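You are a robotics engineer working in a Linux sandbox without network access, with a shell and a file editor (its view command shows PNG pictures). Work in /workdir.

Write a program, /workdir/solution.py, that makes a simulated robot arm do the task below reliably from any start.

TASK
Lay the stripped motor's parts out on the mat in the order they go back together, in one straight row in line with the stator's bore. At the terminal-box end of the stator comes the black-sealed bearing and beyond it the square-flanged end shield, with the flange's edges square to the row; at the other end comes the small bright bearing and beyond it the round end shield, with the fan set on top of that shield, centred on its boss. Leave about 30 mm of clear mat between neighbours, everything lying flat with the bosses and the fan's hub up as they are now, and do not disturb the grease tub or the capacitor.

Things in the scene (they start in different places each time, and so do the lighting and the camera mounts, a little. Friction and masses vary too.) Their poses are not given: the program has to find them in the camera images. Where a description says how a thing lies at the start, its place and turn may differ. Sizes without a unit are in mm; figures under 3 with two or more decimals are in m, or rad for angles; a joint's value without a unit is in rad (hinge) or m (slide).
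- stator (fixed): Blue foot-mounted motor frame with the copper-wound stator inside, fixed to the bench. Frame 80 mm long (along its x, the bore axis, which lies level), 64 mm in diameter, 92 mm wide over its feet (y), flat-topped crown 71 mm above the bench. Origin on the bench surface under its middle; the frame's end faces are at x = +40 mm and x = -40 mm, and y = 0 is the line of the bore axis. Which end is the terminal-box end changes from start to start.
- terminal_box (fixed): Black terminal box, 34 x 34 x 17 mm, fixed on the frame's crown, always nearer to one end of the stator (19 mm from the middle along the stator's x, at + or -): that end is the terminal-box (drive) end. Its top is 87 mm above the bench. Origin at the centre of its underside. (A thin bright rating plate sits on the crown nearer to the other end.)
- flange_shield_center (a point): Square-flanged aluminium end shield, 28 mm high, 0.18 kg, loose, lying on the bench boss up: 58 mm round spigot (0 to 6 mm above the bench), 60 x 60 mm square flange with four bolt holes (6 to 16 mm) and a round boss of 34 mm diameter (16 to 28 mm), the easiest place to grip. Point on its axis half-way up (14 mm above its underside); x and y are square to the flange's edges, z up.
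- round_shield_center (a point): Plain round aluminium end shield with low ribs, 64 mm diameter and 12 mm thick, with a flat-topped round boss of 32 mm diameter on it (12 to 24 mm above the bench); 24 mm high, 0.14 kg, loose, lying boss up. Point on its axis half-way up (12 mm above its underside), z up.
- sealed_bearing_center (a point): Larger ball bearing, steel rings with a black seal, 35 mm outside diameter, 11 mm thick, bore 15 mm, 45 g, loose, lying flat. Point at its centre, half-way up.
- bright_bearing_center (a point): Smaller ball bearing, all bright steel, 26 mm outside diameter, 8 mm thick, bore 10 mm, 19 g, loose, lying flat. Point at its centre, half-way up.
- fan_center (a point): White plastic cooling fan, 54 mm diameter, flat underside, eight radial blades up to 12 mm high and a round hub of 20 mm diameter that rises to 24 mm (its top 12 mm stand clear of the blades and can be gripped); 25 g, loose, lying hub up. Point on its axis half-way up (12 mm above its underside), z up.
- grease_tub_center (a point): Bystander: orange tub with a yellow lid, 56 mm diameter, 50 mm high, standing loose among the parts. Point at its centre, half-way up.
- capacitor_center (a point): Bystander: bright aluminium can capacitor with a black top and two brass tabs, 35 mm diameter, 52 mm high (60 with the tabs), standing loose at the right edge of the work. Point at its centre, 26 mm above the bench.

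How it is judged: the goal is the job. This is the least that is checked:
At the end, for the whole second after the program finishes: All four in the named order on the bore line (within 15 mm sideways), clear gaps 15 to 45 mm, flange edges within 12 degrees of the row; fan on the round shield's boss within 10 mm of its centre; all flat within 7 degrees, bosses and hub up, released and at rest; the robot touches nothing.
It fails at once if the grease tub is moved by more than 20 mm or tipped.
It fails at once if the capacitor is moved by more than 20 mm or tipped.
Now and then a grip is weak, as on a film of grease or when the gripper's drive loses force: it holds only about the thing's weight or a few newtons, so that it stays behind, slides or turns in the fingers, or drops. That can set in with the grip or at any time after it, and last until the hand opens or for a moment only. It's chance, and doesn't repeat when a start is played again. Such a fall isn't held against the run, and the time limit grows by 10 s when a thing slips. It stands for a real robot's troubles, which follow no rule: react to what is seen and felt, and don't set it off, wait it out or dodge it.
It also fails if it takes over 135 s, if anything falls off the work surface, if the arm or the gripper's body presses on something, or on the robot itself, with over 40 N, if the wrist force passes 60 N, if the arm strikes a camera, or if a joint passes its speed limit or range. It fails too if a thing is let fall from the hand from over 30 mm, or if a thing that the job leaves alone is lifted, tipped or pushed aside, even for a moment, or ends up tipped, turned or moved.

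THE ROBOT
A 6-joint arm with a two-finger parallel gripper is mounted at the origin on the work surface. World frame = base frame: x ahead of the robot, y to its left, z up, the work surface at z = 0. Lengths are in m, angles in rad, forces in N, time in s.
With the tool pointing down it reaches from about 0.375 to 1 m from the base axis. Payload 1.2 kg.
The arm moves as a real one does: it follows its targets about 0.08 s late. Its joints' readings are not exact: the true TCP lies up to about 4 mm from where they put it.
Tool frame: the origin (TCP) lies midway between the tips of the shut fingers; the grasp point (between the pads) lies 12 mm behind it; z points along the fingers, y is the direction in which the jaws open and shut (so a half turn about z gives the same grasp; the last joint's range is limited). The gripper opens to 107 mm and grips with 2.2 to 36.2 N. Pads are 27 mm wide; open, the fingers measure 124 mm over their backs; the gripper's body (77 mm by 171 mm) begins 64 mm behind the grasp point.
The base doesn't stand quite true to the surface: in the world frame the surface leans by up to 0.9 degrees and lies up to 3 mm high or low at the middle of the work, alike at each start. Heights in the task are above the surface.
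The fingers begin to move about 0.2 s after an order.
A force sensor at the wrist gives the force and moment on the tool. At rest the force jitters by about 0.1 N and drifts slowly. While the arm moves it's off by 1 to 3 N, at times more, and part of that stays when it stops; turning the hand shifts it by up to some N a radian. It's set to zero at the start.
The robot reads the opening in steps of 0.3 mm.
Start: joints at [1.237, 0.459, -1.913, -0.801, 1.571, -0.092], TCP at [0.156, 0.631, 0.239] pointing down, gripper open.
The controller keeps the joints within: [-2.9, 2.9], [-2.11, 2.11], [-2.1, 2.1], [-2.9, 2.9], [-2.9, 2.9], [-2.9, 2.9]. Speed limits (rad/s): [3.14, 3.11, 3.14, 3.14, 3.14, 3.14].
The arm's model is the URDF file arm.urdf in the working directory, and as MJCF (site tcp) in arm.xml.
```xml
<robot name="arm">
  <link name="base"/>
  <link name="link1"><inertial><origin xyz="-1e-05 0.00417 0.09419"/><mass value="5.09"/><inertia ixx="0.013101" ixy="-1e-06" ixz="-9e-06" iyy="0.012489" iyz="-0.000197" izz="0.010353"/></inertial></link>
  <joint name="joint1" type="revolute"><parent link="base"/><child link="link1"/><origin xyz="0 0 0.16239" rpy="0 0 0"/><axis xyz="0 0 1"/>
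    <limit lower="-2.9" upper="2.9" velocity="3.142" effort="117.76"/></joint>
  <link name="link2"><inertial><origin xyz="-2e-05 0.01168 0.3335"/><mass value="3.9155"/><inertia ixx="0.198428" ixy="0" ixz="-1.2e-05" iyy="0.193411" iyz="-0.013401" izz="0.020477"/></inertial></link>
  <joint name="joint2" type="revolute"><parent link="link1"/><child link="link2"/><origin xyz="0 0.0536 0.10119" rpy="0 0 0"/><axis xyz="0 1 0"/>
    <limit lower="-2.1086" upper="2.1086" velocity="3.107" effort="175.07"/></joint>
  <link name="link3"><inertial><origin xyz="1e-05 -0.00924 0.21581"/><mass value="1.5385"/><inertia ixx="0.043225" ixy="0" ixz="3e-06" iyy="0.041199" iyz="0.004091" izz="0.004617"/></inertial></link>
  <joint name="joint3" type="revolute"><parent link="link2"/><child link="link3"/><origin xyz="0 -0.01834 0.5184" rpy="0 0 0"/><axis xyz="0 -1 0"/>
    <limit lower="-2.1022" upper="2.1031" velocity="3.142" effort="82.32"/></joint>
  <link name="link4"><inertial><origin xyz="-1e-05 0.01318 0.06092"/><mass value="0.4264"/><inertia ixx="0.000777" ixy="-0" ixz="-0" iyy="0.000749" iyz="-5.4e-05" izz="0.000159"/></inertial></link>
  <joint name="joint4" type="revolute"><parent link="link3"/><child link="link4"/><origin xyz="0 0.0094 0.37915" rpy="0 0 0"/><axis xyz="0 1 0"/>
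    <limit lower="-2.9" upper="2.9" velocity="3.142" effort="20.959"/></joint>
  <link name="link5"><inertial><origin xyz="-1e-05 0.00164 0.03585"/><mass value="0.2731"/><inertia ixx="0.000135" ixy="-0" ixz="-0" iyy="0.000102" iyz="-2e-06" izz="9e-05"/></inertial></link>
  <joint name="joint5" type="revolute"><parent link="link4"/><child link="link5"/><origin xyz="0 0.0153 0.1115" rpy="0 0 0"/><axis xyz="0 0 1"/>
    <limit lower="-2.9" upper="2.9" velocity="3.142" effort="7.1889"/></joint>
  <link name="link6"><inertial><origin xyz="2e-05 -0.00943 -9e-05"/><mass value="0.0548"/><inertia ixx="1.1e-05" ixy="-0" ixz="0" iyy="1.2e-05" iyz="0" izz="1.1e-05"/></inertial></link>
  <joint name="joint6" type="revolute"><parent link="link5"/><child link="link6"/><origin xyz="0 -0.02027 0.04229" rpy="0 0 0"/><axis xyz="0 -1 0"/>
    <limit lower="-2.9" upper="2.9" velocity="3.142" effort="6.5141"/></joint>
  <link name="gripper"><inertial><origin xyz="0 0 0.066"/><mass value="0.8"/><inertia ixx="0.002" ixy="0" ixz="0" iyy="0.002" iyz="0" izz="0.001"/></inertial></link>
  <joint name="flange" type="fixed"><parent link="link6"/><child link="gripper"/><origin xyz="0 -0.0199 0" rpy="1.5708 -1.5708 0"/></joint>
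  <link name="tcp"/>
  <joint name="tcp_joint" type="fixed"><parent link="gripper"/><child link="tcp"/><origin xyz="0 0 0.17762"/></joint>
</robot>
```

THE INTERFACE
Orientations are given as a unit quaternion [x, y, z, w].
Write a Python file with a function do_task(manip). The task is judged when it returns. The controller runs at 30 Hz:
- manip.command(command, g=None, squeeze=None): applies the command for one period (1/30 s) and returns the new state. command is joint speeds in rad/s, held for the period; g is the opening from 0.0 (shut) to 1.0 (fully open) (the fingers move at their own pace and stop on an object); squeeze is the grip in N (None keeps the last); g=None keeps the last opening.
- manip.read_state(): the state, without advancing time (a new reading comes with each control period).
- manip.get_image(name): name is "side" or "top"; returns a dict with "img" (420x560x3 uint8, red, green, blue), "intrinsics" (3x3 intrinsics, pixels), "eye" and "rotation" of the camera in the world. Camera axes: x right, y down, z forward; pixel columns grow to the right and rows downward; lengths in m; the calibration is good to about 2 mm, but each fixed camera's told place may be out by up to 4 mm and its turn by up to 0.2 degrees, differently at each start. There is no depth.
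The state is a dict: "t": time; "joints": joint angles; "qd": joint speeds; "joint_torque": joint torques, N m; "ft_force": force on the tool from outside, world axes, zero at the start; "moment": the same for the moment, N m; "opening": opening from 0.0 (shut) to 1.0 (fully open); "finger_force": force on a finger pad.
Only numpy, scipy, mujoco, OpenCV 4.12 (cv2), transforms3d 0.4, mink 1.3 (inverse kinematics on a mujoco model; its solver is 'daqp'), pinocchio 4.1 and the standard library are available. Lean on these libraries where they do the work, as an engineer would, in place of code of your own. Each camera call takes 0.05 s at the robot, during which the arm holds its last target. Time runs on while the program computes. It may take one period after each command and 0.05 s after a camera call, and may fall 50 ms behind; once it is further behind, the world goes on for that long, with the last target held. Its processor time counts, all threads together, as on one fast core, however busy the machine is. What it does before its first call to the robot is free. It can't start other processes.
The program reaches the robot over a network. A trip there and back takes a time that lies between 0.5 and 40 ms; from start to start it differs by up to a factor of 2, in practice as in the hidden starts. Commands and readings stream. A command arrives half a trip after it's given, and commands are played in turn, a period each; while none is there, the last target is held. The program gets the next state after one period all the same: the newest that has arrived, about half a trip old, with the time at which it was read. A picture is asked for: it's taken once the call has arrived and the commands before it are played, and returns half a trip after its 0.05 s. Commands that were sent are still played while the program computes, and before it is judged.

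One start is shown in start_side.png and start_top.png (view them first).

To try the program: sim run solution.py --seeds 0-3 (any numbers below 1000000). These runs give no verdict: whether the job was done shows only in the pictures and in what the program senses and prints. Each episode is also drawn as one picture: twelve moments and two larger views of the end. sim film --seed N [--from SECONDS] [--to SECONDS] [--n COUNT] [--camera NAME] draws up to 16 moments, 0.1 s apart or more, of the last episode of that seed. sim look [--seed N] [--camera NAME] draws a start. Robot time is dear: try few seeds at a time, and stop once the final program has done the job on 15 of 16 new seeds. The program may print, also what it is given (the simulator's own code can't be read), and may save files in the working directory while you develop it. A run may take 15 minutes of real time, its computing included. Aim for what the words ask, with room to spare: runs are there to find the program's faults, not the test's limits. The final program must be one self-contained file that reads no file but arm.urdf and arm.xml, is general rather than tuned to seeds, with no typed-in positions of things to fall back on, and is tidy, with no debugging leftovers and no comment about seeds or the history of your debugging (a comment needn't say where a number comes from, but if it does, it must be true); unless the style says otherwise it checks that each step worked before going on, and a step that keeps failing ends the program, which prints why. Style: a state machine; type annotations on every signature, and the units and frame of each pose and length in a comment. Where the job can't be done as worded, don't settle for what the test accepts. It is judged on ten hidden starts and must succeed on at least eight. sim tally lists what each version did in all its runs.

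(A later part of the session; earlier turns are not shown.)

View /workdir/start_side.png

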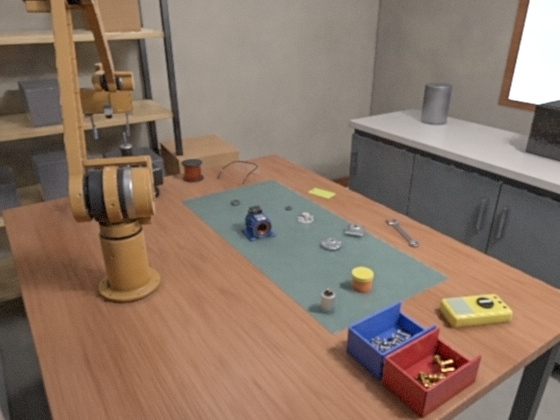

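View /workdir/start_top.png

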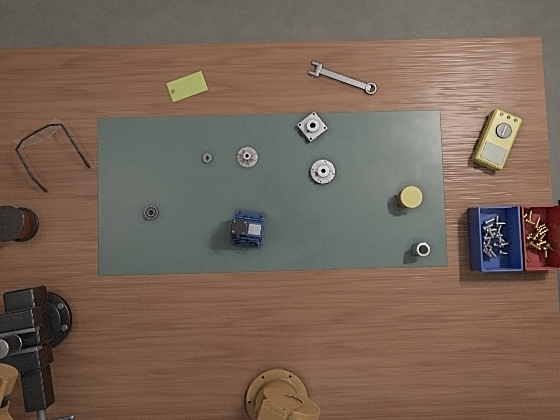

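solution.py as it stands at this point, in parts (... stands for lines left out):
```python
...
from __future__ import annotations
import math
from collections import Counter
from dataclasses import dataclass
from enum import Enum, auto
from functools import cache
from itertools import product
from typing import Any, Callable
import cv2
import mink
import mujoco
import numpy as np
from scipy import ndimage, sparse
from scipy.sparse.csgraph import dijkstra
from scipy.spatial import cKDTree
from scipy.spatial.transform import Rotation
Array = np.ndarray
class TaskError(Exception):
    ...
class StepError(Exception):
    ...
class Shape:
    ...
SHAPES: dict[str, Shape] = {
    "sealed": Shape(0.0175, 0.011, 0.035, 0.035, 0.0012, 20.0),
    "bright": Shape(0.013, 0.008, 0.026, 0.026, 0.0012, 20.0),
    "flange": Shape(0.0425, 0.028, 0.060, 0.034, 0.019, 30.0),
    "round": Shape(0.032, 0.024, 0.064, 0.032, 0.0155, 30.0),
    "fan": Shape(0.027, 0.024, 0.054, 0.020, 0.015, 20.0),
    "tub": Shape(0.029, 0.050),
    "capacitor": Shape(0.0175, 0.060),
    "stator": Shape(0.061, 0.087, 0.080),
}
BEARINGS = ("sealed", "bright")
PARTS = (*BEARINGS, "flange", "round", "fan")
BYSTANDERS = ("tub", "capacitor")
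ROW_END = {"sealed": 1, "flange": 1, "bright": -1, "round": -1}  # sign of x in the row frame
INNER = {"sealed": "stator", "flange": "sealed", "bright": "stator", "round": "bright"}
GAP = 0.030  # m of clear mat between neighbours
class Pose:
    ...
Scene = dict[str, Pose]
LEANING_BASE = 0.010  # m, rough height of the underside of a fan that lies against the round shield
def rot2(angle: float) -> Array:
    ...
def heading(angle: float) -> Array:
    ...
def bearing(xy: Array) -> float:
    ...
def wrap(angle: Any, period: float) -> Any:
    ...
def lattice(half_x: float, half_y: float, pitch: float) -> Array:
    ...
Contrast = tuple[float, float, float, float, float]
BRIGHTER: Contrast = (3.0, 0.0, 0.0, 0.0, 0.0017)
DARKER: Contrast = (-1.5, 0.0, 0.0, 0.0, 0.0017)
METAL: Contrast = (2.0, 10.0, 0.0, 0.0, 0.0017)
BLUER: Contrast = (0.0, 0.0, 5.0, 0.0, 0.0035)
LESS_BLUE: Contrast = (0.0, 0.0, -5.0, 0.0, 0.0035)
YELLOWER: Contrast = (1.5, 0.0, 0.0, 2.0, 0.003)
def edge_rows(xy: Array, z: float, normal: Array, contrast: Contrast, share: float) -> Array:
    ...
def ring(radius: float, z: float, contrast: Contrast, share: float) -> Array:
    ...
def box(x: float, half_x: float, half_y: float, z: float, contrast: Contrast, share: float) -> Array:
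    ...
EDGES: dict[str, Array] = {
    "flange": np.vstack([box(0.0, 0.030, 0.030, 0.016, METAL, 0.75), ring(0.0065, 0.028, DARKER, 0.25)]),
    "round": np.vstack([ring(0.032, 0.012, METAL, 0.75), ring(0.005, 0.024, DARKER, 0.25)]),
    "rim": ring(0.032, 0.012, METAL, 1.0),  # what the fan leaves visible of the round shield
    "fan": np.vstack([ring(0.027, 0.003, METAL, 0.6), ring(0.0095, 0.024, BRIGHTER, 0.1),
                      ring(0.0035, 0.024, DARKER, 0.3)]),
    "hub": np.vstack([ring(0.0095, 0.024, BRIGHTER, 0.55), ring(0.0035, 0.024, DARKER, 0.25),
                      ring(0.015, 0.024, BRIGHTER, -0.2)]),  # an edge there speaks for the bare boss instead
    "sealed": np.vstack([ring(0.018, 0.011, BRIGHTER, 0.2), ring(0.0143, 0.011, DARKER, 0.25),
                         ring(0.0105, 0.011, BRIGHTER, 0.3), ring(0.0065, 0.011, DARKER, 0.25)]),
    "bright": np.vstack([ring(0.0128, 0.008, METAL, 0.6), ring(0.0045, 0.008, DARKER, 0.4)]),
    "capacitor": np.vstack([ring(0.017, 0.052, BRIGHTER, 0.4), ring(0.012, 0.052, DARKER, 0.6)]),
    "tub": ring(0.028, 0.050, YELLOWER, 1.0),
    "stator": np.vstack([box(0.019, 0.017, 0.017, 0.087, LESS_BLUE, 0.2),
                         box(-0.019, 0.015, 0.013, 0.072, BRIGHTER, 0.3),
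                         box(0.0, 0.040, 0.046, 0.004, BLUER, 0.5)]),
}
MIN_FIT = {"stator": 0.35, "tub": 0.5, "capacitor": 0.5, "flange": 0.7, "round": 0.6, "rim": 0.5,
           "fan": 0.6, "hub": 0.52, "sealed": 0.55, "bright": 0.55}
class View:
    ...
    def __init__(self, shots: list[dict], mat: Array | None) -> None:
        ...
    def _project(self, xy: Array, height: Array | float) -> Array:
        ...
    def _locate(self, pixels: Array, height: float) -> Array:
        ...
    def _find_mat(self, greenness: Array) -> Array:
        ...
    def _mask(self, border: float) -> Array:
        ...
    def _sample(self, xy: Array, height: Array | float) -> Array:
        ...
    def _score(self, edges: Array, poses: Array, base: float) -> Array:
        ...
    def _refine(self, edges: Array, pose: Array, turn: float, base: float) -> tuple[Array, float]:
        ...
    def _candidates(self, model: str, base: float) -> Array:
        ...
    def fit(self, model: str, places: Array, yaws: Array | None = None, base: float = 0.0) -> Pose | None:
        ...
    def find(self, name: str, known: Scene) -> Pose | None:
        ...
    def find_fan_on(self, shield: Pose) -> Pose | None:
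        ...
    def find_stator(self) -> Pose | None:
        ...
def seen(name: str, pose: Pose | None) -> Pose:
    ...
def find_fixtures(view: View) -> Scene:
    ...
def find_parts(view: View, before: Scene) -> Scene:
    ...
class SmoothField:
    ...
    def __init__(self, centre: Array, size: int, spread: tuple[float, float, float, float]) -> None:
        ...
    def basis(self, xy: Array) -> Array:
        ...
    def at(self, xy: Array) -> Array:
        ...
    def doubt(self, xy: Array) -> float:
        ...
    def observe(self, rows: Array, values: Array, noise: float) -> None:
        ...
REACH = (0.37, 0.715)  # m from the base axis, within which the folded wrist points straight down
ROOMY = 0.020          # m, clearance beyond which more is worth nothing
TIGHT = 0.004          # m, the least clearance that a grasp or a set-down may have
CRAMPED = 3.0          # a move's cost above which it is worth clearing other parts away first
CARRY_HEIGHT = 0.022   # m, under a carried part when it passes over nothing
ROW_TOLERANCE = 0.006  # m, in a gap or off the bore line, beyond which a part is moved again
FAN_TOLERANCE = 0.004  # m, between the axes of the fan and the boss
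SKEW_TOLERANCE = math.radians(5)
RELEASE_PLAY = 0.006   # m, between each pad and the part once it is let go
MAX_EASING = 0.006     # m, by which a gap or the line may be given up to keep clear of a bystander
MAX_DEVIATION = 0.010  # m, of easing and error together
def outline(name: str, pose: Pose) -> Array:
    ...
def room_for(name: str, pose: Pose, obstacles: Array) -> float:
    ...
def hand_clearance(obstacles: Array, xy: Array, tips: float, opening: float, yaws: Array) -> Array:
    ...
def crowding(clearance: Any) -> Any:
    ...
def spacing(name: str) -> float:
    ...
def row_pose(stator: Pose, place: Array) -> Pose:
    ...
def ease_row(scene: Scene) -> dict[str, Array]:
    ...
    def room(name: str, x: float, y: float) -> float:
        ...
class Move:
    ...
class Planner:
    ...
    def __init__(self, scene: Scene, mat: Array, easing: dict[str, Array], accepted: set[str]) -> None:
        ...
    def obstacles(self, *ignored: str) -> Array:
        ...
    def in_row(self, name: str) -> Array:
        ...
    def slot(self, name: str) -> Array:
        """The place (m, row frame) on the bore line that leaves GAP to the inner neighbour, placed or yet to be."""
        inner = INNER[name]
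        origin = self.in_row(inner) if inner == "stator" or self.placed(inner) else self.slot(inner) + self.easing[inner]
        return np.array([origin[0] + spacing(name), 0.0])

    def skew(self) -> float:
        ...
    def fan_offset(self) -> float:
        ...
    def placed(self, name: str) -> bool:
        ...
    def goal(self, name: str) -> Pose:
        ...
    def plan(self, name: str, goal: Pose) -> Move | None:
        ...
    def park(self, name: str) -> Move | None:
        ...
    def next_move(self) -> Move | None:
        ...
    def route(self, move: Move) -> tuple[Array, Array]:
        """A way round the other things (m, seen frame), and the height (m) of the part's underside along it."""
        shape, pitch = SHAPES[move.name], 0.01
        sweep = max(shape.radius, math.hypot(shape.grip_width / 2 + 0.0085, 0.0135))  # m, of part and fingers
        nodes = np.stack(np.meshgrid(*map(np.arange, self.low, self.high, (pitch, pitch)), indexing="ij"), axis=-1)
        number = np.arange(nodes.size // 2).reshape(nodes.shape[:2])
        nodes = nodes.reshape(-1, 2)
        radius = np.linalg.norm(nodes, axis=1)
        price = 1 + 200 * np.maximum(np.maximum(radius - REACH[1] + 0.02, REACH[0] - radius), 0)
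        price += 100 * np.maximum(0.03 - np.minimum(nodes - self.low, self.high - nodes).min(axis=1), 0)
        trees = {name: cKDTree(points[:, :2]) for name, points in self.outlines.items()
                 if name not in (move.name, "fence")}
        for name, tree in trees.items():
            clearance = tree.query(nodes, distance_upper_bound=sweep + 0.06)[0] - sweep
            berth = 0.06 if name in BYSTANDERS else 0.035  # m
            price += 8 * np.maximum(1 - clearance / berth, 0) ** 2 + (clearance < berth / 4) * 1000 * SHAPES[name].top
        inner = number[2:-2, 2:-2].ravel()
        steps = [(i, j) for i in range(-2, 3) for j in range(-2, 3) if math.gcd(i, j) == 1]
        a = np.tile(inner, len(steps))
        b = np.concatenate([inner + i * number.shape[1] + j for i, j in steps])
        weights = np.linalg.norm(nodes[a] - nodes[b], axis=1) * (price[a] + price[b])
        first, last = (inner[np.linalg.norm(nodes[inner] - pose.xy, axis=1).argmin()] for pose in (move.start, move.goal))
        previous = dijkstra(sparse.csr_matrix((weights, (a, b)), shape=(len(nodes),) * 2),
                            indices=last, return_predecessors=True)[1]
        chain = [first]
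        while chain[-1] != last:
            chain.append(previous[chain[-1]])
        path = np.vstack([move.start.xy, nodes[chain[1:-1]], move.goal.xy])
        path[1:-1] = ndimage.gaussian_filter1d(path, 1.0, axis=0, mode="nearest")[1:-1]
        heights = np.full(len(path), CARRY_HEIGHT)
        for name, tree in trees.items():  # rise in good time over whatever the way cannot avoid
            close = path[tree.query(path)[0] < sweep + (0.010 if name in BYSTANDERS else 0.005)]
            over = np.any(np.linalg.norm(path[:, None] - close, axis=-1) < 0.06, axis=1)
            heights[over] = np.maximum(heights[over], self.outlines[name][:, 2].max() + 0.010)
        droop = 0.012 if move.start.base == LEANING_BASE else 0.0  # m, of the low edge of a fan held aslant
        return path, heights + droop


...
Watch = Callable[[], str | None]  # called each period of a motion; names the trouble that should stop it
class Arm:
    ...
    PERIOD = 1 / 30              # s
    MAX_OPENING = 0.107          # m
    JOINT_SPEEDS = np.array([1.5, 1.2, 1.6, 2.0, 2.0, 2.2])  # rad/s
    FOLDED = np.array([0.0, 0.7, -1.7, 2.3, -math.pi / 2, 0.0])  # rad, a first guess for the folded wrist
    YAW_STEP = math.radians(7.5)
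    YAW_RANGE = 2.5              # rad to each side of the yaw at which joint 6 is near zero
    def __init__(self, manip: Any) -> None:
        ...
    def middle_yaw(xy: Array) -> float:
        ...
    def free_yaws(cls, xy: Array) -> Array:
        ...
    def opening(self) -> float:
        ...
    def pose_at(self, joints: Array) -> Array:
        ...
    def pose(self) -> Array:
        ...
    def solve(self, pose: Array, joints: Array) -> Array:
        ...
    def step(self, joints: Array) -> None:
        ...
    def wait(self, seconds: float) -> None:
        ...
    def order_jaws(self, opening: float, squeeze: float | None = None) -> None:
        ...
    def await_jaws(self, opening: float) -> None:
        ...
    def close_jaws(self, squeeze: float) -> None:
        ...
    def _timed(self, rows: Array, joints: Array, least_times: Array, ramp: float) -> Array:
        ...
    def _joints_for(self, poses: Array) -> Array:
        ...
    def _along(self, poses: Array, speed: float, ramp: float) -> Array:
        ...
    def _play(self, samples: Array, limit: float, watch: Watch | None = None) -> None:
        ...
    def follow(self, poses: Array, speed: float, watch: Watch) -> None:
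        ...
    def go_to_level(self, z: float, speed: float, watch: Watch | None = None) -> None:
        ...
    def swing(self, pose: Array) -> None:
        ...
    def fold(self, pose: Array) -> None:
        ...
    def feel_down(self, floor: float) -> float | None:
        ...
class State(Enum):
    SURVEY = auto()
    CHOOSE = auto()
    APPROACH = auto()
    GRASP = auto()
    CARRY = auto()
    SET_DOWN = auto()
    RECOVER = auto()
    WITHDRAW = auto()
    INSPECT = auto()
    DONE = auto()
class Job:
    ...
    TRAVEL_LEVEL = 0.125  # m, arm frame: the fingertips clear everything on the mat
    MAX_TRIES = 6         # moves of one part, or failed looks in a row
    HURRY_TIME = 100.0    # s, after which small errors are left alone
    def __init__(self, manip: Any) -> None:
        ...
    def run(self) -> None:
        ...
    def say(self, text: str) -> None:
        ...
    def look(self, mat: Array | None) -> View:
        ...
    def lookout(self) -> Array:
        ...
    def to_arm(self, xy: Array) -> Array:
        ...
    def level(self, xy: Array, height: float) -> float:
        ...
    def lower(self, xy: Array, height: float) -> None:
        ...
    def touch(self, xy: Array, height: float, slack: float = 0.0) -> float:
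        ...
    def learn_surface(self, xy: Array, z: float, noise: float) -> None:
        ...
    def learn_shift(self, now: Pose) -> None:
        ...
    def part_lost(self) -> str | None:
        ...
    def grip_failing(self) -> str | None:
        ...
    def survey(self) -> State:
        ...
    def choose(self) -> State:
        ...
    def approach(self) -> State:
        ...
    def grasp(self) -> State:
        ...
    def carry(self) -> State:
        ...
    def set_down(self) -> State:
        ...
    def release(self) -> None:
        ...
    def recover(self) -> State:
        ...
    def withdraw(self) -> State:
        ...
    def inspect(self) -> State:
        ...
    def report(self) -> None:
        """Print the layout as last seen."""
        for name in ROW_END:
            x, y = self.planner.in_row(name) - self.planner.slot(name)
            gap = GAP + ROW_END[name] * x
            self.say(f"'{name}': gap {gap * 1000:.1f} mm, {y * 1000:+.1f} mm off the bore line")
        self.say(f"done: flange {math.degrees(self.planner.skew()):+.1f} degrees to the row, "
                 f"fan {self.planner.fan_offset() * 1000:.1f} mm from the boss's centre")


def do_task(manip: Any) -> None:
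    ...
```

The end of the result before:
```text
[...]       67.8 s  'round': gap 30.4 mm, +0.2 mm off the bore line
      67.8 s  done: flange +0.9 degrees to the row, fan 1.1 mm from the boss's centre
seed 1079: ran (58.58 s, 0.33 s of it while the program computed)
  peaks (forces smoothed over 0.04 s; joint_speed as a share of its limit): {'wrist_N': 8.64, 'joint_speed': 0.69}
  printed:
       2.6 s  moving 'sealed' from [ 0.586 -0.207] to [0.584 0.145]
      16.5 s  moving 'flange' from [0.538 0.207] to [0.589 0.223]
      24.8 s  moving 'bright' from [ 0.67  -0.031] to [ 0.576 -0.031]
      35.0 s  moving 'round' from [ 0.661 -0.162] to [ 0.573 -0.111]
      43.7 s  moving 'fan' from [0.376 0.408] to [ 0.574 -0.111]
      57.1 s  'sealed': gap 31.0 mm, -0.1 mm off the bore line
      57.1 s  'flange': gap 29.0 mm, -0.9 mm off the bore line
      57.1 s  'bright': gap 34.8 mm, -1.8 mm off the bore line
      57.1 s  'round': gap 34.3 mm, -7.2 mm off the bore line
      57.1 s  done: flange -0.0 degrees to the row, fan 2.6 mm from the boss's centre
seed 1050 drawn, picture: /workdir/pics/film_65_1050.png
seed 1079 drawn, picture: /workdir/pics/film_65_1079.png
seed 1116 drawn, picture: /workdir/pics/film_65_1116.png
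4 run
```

```bash
cd /workdir; python - <<'E'
s=open('solution.py').read()
def rep(a,b):
    global s
    assert s.count(a)==1,a
    s=s.replace(a,b)
rep('''        origin = self.in_row(inner) if inner == "stator" or self.placed(inner) else self.slot(inner) + self.easing[inner]
''','''        in_place = inner == "stator" or self.placed(inner)
        origin = self.in_row(inner) if in_place else self.slot(inner) + self.easing[inner]
''')
rep('''        first, last = (inner[np.linalg.norm(nodes[inner] - pose.xy, axis=1).argmin()] for pose in (move.start, move.goal))
''','''        first, last = inner[cKDTree(nodes[inner]).query([move.start.xy, move.goal.xy])[1]]
''')
rep('''        """Print the layout as last seen."""
''','''        """Print the layout as last seen, and whether the bystanders are where they were."""
        view = self.look(self.mat)
        for name in BYSTANDERS:
            first = self.scene[name].xy
            now = view.fit(name, first[None])
            self.say(f"'{name}' is " + ("not seen where it first stood" if now is None else
                                        f"{np.linalg.norm(now.xy - first) * 1000:.1f} mm from where it first stood"))
''')
open('solution.py','w').write(s)
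E
awk 'length>120{print FILENAME": "FNR" "length}' solution.py; sed -n '560,1060p' solution.py
```

View /workdir/pics/film_65_1116.png

```text
            pick_cost = np.where(pick_room >= TIGHT, crowding(pick_room), np.inf)
            pick_cost += 0.15 * np.abs(picks - Arm.middle_yaw(start.xy)) + play_cost + crowding(room)
            if start.base == LEANING_BASE:  # jaws that close across the lean keep clear of the raised blades
                pick_cost += 5 * np.abs(np.sin(picks - bearing(start.xy - self.scene["round"].xy)))
            cost = pick_cost[:, None] + place_cost + 0.4 * np.abs(turns)
            i, j = np.unravel_index(cost.argmin(), cost.shape)
            if cost[i, j] < (best.cost if best else np.inf):
                best = Move(name, start, goal, picks[i], picks[i] + turns[j], opening, cost[i, j])
        return best

    def park(self, name: str) -> Move | None:
        """A move to a free spot nearby, clear of the row."""
        stator = self.scene["stator"]
        spots = lattice(*((self.high - self.low) / 2 - 0.05), 0.02) + (self.low + self.high) / 2
        radius = np.linalg.norm(spots, axis=1)
        row = np.abs((spots - stator.xy) @ rot2(stator.yaw))
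        free = cKDTree(self.obstacles(name)[:, :2]).query(spots)[0] > SHAPES[name].radius + 0.03
        spots = spots[free & (radius > REACH[0]) & (radius < REACH[1] - 0.03) & np.any(row > (0.27, 0.10), axis=1)]
        for spot in spots[np.argsort(np.linalg.norm(spots - self.scene[name].xy, axis=1))[:10]]:
            move = self.plan(name, Pose(spot, stator.yaw))
            if move is not None:
                return move
        return None

    def next_move(self) -> Move | None:
        """The next move, or None when the job is done. A part in another's way is parked if need be."""
        todo = [name for name in PARTS if not self.placed(name)]
        if not todo:
            return None
        ready = [name for name in todo if name != "fan" or not {"bright", "round"} & set(todo)]
        room = {(name, other): room_for(name, self.goal(name), self.outlines[other])
                for name in ready for other in todo if other != name}  # m, from a part's place to a stray part
        blocked = {name for (name, _), clearance in room.items() if clearance < 0.012}
        moves = [self.plan(name, self.goal(name)) for name in ready if name not in blocked]
        # Bearings come early, as their grasp feels where the surface is.
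        best = min(filter(None, moves), key=lambda move: move.cost + 0.5 * PARTS.index(move.name), default=None)
        if best is not None and best.cost < CRAMPED:
            return best
        in_the_way = [pair[1] for pair in sorted(room, key=room.get) if room[pair] < 0.04]
        for name in ["fan"] if self.scene["fan"].base > 0 and "round" in todo else in_the_way:
            move = self.park(name)
            if move is not None and (best is None or move.cost < best.cost):
                return move
        if best is not None:
            return best
        raise TaskError(f"there is no room to move any of {todo}")

    def route(self, move: Move) -> tuple[Array, Array]:
        """A way round the other things (m, seen frame), and the height (m) of the part's underside along it."""
        shape, pitch = SHAPES[move.name], 0.01
        sweep = max(shape.radius, math.hypot(shape.grip_width / 2 + 0.0085, 0.0135))  # m, of part and fingers
        nodes = np.stack(np.meshgrid(*map(np.arange, self.low, self.high, (pitch, pitch)), indexing="ij"), axis=-1)
        number = np.arange(nodes.size // 2).reshape(nodes.shape[:2])
        nodes = nodes.reshape(-1, 2)
        radius = np.linalg.norm(nodes, axis=1)
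        price = 1 + 200 * np.maximum(np.maximum(radius - REACH[1] + 0.02, REACH[0] - radius), 0)
        price += 100 * np.maximum(0.03 - np.minimum(nodes - self.low, self.high - nodes).min(axis=1), 0)
        trees = {name: cKDTree(points[:, :2]) for name, points in self.outlines.items()
                 if name not in (move.name, "fence")}
        for name, tree in trees.items():
            clearance = tree.query(nodes, distance_upper_bound=sweep + 0.06)[0] - sweep
            berth = 0.06 if name in BYSTANDERS else 0.035  # m
            price += 8 * np.maximum(1 - clearance / berth, 0) ** 2 + (clearance < berth / 4) * 1000 * SHAPES[name].top
        inner = number[2:-2, 2:-2].ravel()
        steps = [(i, j) for i in range(-2, 3) for j in range(-2, 3) if math.gcd(i, j) == 1]
        a = np.tile(inner, len(steps))
        b = np.concatenate([inner + i * number.shape[1] + j for i, j in steps])
        weights = np.linalg.norm(nodes[a] - nodes[b], axis=1) * (price[a] + price[b])
        first, last = inner[cKDTree(nodes[inner]).query([move.start.xy, move.goal.xy])[1]]
        previous = dijkstra(sparse.csr_matrix((weights, (a, b)), shape=(len(nodes),) * 2),
                            indices=last, return_predecessors=True)[1]
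        chain = [first]
        while chain[-1] != last:
            chain.append(previous[chain[-1]])
        path = np.vstack([move.start.xy, nodes[chain[1:-1]], move.goal.xy])
        path[1:-1] = ndimage.gaussian_filter1d(path, 1.0, axis=0, mode="nearest")[1:-1]
        heights = np.full(len(path), CARRY_HEIGHT)
        for name, tree in trees.items():  # rise in good time over whatever the way cannot avoid
            close = path[tree.query(path)[0] < sweep + (0.010 if name in BYSTANDERS else 0.005)]
            over = np.any(np.linalg.norm(path[:, None] - close, axis=-1) < 0.06, axis=1)
            heights[over] = np.maximum(heights[over], self.outlines[name][:, 2].max() + 0.010)
        droop = 0.012 if move.start.base == LEANING_BASE else 0.0  # m, of the low edge of a fan held aslant
        return path, heights + droop


# ---------------------------------------------------------------------------------- the arm

Watch = Callable[[], str | None]  # called each period of a motion; names the trouble that should stop it


class Arm:
    """Smooth, force-guarded motion with the wrist folded back under the forearm.

    With the tool pointing down, joint 3's range keeps the unfolded wrist of the start pose more
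    than 0.6 m from the base axis; the folded wrist covers the work.
    """

    PERIOD = 1 / 30              # s
    MAX_OPENING = 0.107          # m
    JOINT_SPEEDS = np.array([1.5, 1.2, 1.6, 2.0, 2.0, 2.2])  # rad/s
    FOLDED = np.array([0.0, 0.7, -1.7, 2.3, -math.pi / 2, 0.0])  # rad, a first guess for the folded wrist
    YAW_STEP = math.radians(7.5)
    YAW_RANGE = 2.5              # rad to each side of the yaw at which joint 6 is near zero

    def __init__(self, manip: Any) -> None:
        self.manip = manip
        model = mujoco.MjModel.from_xml_path("arm.xml")
        model.jnt_range[:] += (0.04, -0.04)
        self.solver = mink.Configuration(model)
        self.limits = [mink.ConfigurationLimit(model)]
        # At the edge of the reach the tool leans a little rather than miss the place.
        self.task = mink.FrameTask("tcp", "site", position_cost=1.0, orientation_cost=0.02, lm_damping=0.1)
        self.state = manip.read_state()
        self.target = np.array(self.state["joints"])  # rad, the joint angles last ordered
        self.closing = False  # whether the fingers were last ordered shut

    @staticmethod
    def middle_yaw(xy: Array) -> float:
        """The hand yaw (rad) at xy (m, arm frame) that puts joint 6 near the middle of its range."""
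        return math.pi + bearing(xy)

    @classmethod
    def free_yaws(cls, xy: Array) -> Array:
        """The hand yaws (rad) that can be had at xy (m, arm frame)."""
        return cls.middle_yaw(xy) + np.arange(-cls.YAW_RANGE, cls.YAW_RANGE, cls.YAW_STEP)

    @property
    def opening(self) -> float:
        """The gap between the pads (m)."""
        return self.state["opening"] * self.MAX_OPENING

    def pose_at(self, joints: Array) -> Array:
        """The hand pose for joint angles (rad) of the folded wrist."""
        self.solver.update(joints)
        position = self.solver.get_transform_frame_to_world("tcp", "site").translation()
        return np.append(position, math.pi + joints[0] - joints[5])

    @property
    def pose(self) -> Array:
        """The hand pose last ordered."""
        return self.pose_at(self.target)

    def solve(self, pose: Array, joints: Array) -> Array:
        """Joint angles (rad) for a hand pose, starting from nearby ones."""
        down = mink.SO3.from_rpy_radians(math.pi, 0.0, pose[3])
        self.task.set_target(mink.SE3.from_rotation_and_translation(down, pose[:3]))
        self.solver.update(joints)
        for _ in range(40):
            step = mink.solve_ik(self.solver, [self.task], 1.0, "daqp", limits=self.limits)
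            self.solver.integrate_inplace(step, 1.0)
            if np.abs(step).max() < 0.002:
                break
        if np.linalg.norm(self.task.compute_error(self.solver)[:3]) > 0.003:
            raise TaskError(f"the hand cannot reach {np.round(pose, 3)}")
        return self.solver.q

    def step(self, joints: Array) -> None:
        """Order joint angles (rad) for the next period."""
        self.state = self.manip.command((joints - self.target) / self.PERIOD)
        self.target = joints

    def wait(self, seconds: float) -> None:
        """Hold still."""
        for _ in range(round(seconds / self.PERIOD)):
            self.step(self.target)

    def order_jaws(self, opening: float, squeeze: float | None = None) -> None:
        """Start the fingers towards an opening (m), with a squeeze (N)."""
        self.closing = opening == 0.0
        self.state = self.manip.command(np.zeros(6), opening / self.MAX_OPENING, squeeze)

    def await_jaws(self, opening: float) -> None:
        """Wait until the fingers have come to an opening (m)."""
        for _ in range(45):
            if abs(self.opening - opening) < 0.003:
                return
            self.step(self.target)
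        raise StepError(f"the fingers stay at {self.opening * 1000:.0f} mm")

    def close_jaws(self, squeeze: float) -> None:
        """Close with a squeeze (N) and wait until the fingers rest."""
        self.order_jaws(0.0, squeeze)
        self.wait(0.3)
        openings = []
        while len(openings) < 5 or (np.ptp(openings[-5:]) > 0.0005 and len(openings) < 45):
            self.step(self.target)
            openings.append(self.opening)

    def _timed(self, rows: Array, joints: Array, least_times: Array, ramp: float) -> Array:
        """A path's rows sampled once a period and eased over `ramp` (s).

        Its legs take `least_times` (s), or longer where its joint angles `joints` (rad) need that.
        """
        legs = np.maximum(least_times, (np.abs(np.diff(joints, axis=0)) / self.JOINT_SPEEDS).max(axis=1))
        knots = np.append(0.0, np.cumsum(legs + 1e-6))
        window = np.hanning(round(ramp / self.PERIOD) + 2)[1:-1]
        times = np.arange(2 - len(window), math.ceil(knots[-1] / self.PERIOD) + len(window)) * self.PERIOD
        return np.column_stack([np.convolve(np.interp(times, knots, column), window / window.sum(), "valid")
                                for column in rows.T])

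    def _joints_for(self, poses: Array) -> Array:
        """Joint angles (rad) for closely spaced hand poses that lead on from here."""
        joints = [self.target]
        for pose in poses:
            joints.append(self.solve(pose, joints[-1]))
        return np.array(joints[1:])

    def _along(self, poses: Array, speed: float, ramp: float) -> Array:
        """Joint angles (rad), one row a period, from here through hand poses at up to `speed` (m/s)."""
        corners = np.vstack([self.pose, poses])
        dense = corners[:1]
        for start, end in zip(corners, corners[1:]):
            count = math.ceil(max(np.linalg.norm(end[:3] - start[:3]) / 0.025, abs(end[3] - start[3]) / 0.3, 1))
            dense = np.vstack([dense, np.linspace(start, end, count + 1)[1:]])
        lengths = np.linalg.norm(np.diff(dense[:, :3], axis=0), axis=1)
        return self._joints_for(self._timed(dense, self._joints_for(dense), lengths / speed, ramp))

    def _play(self, samples: Array, limit: float, watch: Watch | None = None) -> None:
        """Play joint samples (rad). The step fails if the wrist force changes by `limit` (N) or `watch` objects."""
        force = np.array(self.state["ft_force"])
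        for i, joints in enumerate(samples):
            self.step(joints)
            if np.linalg.norm(self.state["ft_force"] - force) > limit:
                for earlier in samples[max(i - 8, 0):i][::-1]:
                    self.step(earlier)
                raise StepError("the hand met something on its way")
            if watch is not None and (trouble := watch()):
                for index in i + np.cumsum(np.linspace(1, 0, 7)[1:-1]):  # brake along the path
                    self.step(np.array([np.interp(index, range(len(samples)), angles) for angles in samples.T]))
                raise StepError(trouble)

    def follow(self, poses: Array, speed: float, watch: Watch) -> None:
        """Move through hand poses at up to `speed` (m/s)."""
        self._play(self._along(poses, speed, 0.4), 20.0, watch)

    def go_to_level(self, z: float, speed: float, watch: Watch | None = None) -> None:
        """Move straight up or down to z (m, arm frame) at up to `speed` (m/s)."""
        pose = self.pose
        limit = 10.0 if z < pose[2] else 50.0  # N; on the way up, a contact may be letting go
        pose[2] = z
        self._play(self._along(pose[None], speed, 0.3), limit, watch)

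    def swing(self, pose: Array) -> None:
        """Travel round the base, high over the things, to a hand pose."""
        ends = [(np.linalg.norm(p[:2]), bearing(p), p[2], p[3]) for p in (self.pose, pose)]
        arc = np.linspace(*ends, 12)[1:]
        poses = np.column_stack([arc[:, 0] * np.cos(arc[:, 1]), arc[:, 0] * np.sin(arc[:, 1]), arc[:, 2:]])
        self._play(self._along(poses, 0.9, 0.5), 30.0)

    def fold(self, pose: Array) -> None:
        """Fold the wrist back, in the air, ending at a hand pose."""
        joints = np.array([self.target, self.solve(pose, self.FOLDED + (bearing(pose), 0, 0, 0, 0, 0))])
        self._play(self._timed(joints, joints, np.zeros(1), 0.5), 30.0)

    def feel_down(self, floor: float) -> float | None:
        """Creep down until something bears the hand; the z of that, or None on reaching `floor` (m, arm frame)."""
        self.wait(0.1)
        pose = self.pose
        pose[2] = floor
        samples = self._along(pose[None], 0.015, 0.1)
        forces = [self.state["ft_force"][2]]
        for joints in [*samples, *[samples[-1]] * 4]:
            self.step(joints)
            forces.append(self.state["ft_force"][2])
            if forces[-1] - np.median(forces[-12:-1]) > 3.0 or forces[-1] - forces[0] > 8.0:
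                return float(self.pose_at(self.state["joints"])[2])
        return None


# ---------------------------------------------------------------------------------- the job

class State(Enum):
    SURVEY = auto()
    CHOOSE = auto()
    APPROACH = auto()
    GRASP = auto()
    CARRY = auto()
    SET_DOWN = auto()
    RECOVER = auto()
    WITHDRAW = auto()
    INSPECT = auto()
    DONE = auto()


class Job:
    """The state machine. Each state's method does one step, checks it and returns the next state."""

    TRAVEL_LEVEL = 0.125  # m, arm frame: the fingertips clear everything on the mat
    MAX_TRIES = 6         # moves of one part, or failed looks in a row
    HURRY_TIME = 100.0    # s, after which small errors are left alone

    def __init__(self, manip: Any) -> None:
        self.manip = manip
        self.arm = Arm(manip)
        self.scene: Scene = {}
        self.mat: Array                # m, its corners in the seen frame
        self.surface: SmoothField      # m, the surface's z in the arm frame
        self.shift: SmoothField        # m, seen frame minus arm frame
        self.easing: dict[str, Array]  # m, row frame
        self.planner: Planner
        self.move: Move
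        self.picked: Array             # hand pose at which the part was gripped
        self.released: Array | None = None  # hand pose at which it was set down, if all went as planned
        self.accepted: set[str] = set()     # the parts that lay in their places at the last look
        self.tries: Counter[str] = Counter()

    def run(self) -> None:
        """Step through the states until the job is done; a TaskError ends it early."""
        steps: dict[State, Callable[[], State]] = {
            State.SURVEY: self.survey, State.CHOOSE: self.choose, State.APPROACH: self.approach,
            State.GRASP: self.grasp, State.CARRY: self.carry, State.SET_DOWN: self.set_down,
            State.RECOVER: self.recover, State.WITHDRAW: self.withdraw, State.INSPECT: self.inspect}
        state, failures = State.SURVEY, 0
        while state is not State.DONE:
            try:
                state, failures = steps[state](), 0
            except StepError as error:
                self.say(f"{state.name} failed: {error}")
                failures += 1
                if failures >= self.MAX_TRIES:
                    raise TaskError(f"{state.name} keeps failing: {error}") from error
                if state in (State.APPROACH, State.GRASP, State.CARRY, State.SET_DOWN):
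                    state = State.RECOVER

    def say(self, text: str) -> None:
        """Print a line of the log."""
        print(f"{self.arm.state['t']:6.1f} s  {text}")

    def look(self, mat: Array | None) -> View:
        """A fresh view; `mat` holds the mat's corners (m, seen frame) if they are known."""
        return View([self.manip.get_image("top") for _ in range(3)], mat)

    def lookout(self) -> Array:
        """The hand pose, on the side where the arm now is, that leaves the mat in the camera's view."""
        xy = 0.47 * heading(math.copysign(1.1, self.arm.target[0]))  # m, arm frame
        return np.array([*xy, 0.2, Arm.middle_yaw(xy)])

    def to_arm(self, xy: Array) -> Array:
        """A place (m) in the seen frame, in the arm frame."""
        return xy - self.shift.at(xy)

    def level(self, xy: Array, height: float) -> float:
        """The z (m, arm frame) of a height (m) at xy (m, seen frame)."""
        return float(self.surface.at(xy)[0]) + height

    def lower(self, xy: Array, height: float) -> None:
        """Lower the fingertips to a height (m) over xy (m, seen frame), slowly once among the parts."""
        for stop, speed in ((max(height, 0.035), 0.2), (height, 0.04)):  # m, m/s
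            if self.level(xy, stop) < self.arm.pose[2] - 0.001:
                self.arm.go_to_level(self.level(xy, stop), speed)

    def touch(self, xy: Array, height: float, slack: float = 0.0) -> float:
        """Lower the hand onto something that stops the fingertips at about a height (m) over xy (m, seen frame).

        `slack` (m) starts the search higher. Returns the z of the contact (m, arm frame).
        """
        margin = 2.5 * self.surface.doubt(xy) + 0.003
        self.lower(xy, height + margin + slack)
        contact = self.arm.feel_down(self.level(xy, height - margin - 0.010))
        if contact is None:
            raise StepError("nothing was felt under the hand")
        return contact

    def learn_surface(self, xy: Array, z: float, noise: float) -> None:
        """Take in that the surface at xy (m, seen frame) is at z +- noise (m, arm frame)."""
        self.surface.observe(self.surface.basis(xy), np.array([z]), noise)

    def learn_shift(self, now: Pose) -> None:
        """Compare where the part was let go with where it is seen.

        The jaws centre a part along their travel; across it, the part keeps the offset it was gripped with.
        """
        start = self.move.start.xy
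        pick_x, (place_x, place_y) = heading(self.picked[3]), rot2(self.released[3]).T
        rows = np.array([place_y @ self.shift.basis(now.xy),
                         place_x @ self.shift.basis(now.xy) - pick_x @ self.shift.basis(start)])
        miss = now.xy - self.released[:2]
        self.shift.observe(rows, np.array([place_y @ miss, place_x @ miss - pick_x @ (start - self.picked[:2])]), 0.001)

    def part_lost(self) -> str | None:
        """Trouble if the fingers have closed on the place where the part was."""
        if self.arm.opening < SHAPES[self.move.name].grip_width - 0.005:
            return f"'{self.move.name}' slipped from the fingers"
        return None

    def grip_failing(self) -> str | None:
        """Trouble if the part is lost, or if the grip has gone weak where there is room to put the part down."""
        name, trouble = self.move.name, self.part_lost()
        if trouble is None and self.arm.state["finger_force"] < SHAPES[name].squeeze / 2:
            if room_for(name, Pose(self.arm.pose[:2]), self.planner.obstacles(name)) > 0.025:
                return f"the grip on '{name}' went weak"
        return trouble

    def survey(self) -> State:
        """Find everything from the start pose, then fold the wrist."""
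        view = self.look(None)
        self.mat, self.scene = view.mat, find_parts(view, find_fixtures(view))
        self.easing = ease_row(self.scene)
        self.surface = SmoothField(self.mat.mean(axis=0), 1, (0.004, 0.012, 0.012, 0.008))
        self.shift = SmoothField(self.mat.mean(axis=0), 2, (0.004, 0.005, 0.005, 0.008))
        self.arm.fold(self.lookout())
        return State.CHOOSE

    def choose(self) -> State:
        """Pick the next move, or finish."""
        hurry = self.arm.state["t"] > self.HURRY_TIME
        self.planner = Planner(self.scene, self.mat, self.easing, set(PARTS) if hurry else self.accepted)
        self.accepted = set(filter(self.planner.placed, PARTS))
        move = self.planner.next_move()
        if move is None:
            self.report()
            return State.DONE
        self.tries[move.name] += 1
        if self.tries[move.name] > self.MAX_TRIES:
            raise TaskError(f"'{move.name}' is still not in its place after {self.MAX_TRIES} tries")
        self.move, self.released = move, None
        self.say(f"moving '{move.name}' from {np.round(move.start.xy, 3)} to {np.round(move.goal.xy, 3)}")
        return State.APPROACH

    def approach(self) -> State:
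        """Bring the open fingers down on both sides of the part, feeling for the height where it is in doubt."""
        move, arm = self.move, self.arm
        shape, xy, on_mat = SHAPES[move.name], move.start.xy, move.start.base == 0
        feel_top = move.name not in BEARINGS and (not on_mat or self.surface.doubt(xy) > 0.0013)
        arm.order_jaws(0.0 if feel_top else move.opening, 10.0)
        arm.swing(np.array([*self.to_arm(xy), self.TRAVEL_LEVEL, move.pick_yaw]))
        if feel_top:
            top = self.touch(xy, move.start.base + shape.top, 0.0 if on_mat else 0.014)
            if on_mat:
                self.learn_surface(xy, top - shape.top, 0.0005)
            arm.go_to_level(top + 0.003, 0.05)
            arm.order_jaws(move.opening)
            arm.await_jaws(move.opening)
            arm.go_to_level(top - shape.top + shape.grip_height, 0.03)
        elif move.name in BEARINGS:
            surface = self.touch(xy, 0.0)
            self.learn_surface(xy, surface, 0.0005)
            arm.go_to_level(surface + shape.grip_height, 0.05)
        else:
            self.lower(xy, shape.grip_height)
        return State.GRASP

    def grasp(self) -> State:
        """Close the fingers and check that they hold the right width, firmly."""
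        arm, shape = self.arm, SHAPES[self.move.name]
        arm.close_jaws(shape.squeeze)
        width, force = arm.opening, arm.state["finger_force"]  # m, N
        if abs(width - shape.grip_width) > 0.004 or force < shape.squeeze / 2:
            self.release()
            raise StepError(f"no sound grip on '{self.move.name}' ({width * 1000:.0f} mm, {force:.0f} N)")
        self.picked = arm.pose
        return State.CARRY

    def carry(self) -> State:
        """Lift the part and take it round the other things, low over the mat."""
        move, shape = self.move, SHAPES[self.move.name]
        path, heights = self.planner.route(move)
        run = np.append(0.0, np.cumsum(np.linalg.norm(np.diff(path, axis=0), axis=1) + 1e-6))
        yaws = np.interp(run / run[-1], (0.1, 0.85), (move.pick_yaw, move.place_yaw))
        poses = np.array([(*self.to_arm(xy), self.level(xy, height + shape.grip_height), yaw)
                          for xy, height, yaw in zip(path, heights, yaws)])
        self.arm.go_to_level(poses[0, 2], 0.1, self.grip_failing)
        self.arm.follow(poses[1:], 0.22, self.grip_failing)
        return State.SET_DOWN

    def set_down(self) -> State:
        """Lower the part until it is borne, and let go. It may have slid in the fingers, so all the way is felt."""
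        move = self.move
        tips = move.goal.base + SHAPES[move.name].grip_height  # m, their height when the part is down
        contact = self.touch(move.goal.xy, tips, CARRY_HEIGHT)
        self.arm.go_to_level(contact, 0.05)
        if trouble := self.part_lost():
            raise StepError(trouble)
        if move.start.base == 0:
            self.learn_surface(move.goal.xy, contact - tips, 0.001)
            self.released = self.arm.pose
        self.release()
        return State.WITHDRAW

    def release(self) -> None:
        """Open the fingers just clear of the part."""
        opening = max(self.arm.opening, SHAPES[self.move.name].grip_width) + 2 * RELEASE_PLAY
        self.arm.order_jaws(min(opening, Arm.MAX_OPENING))
        self.arm.await_jaws(min(opening, Arm.MAX_OPENING))

    def recover(self) -> State:
        """After a failed step, put down whatever the fingers still hold, right where they are."""
        self.released = None
        self.arm.wait(0.4)
        if self.arm.closing and self.arm.opening > 0.003:
            contact = self.arm.feel_down(self.level(self.arm.pose[:2], -0.010))
            if contact is None:
                raise TaskError("there is nothing under the hand to put the part down on")
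            self.arm.go_to_level(contact, 0.05)
            if self.arm.opening > 0.003:
                self.release()
        return State.WITHDRAW

    def withdraw(self) -> State:
        """Rise straight up and swing out of the camera's view."""
        self.arm.go_to_level(self.TRAVEL_LEVEL, 0.3)
```

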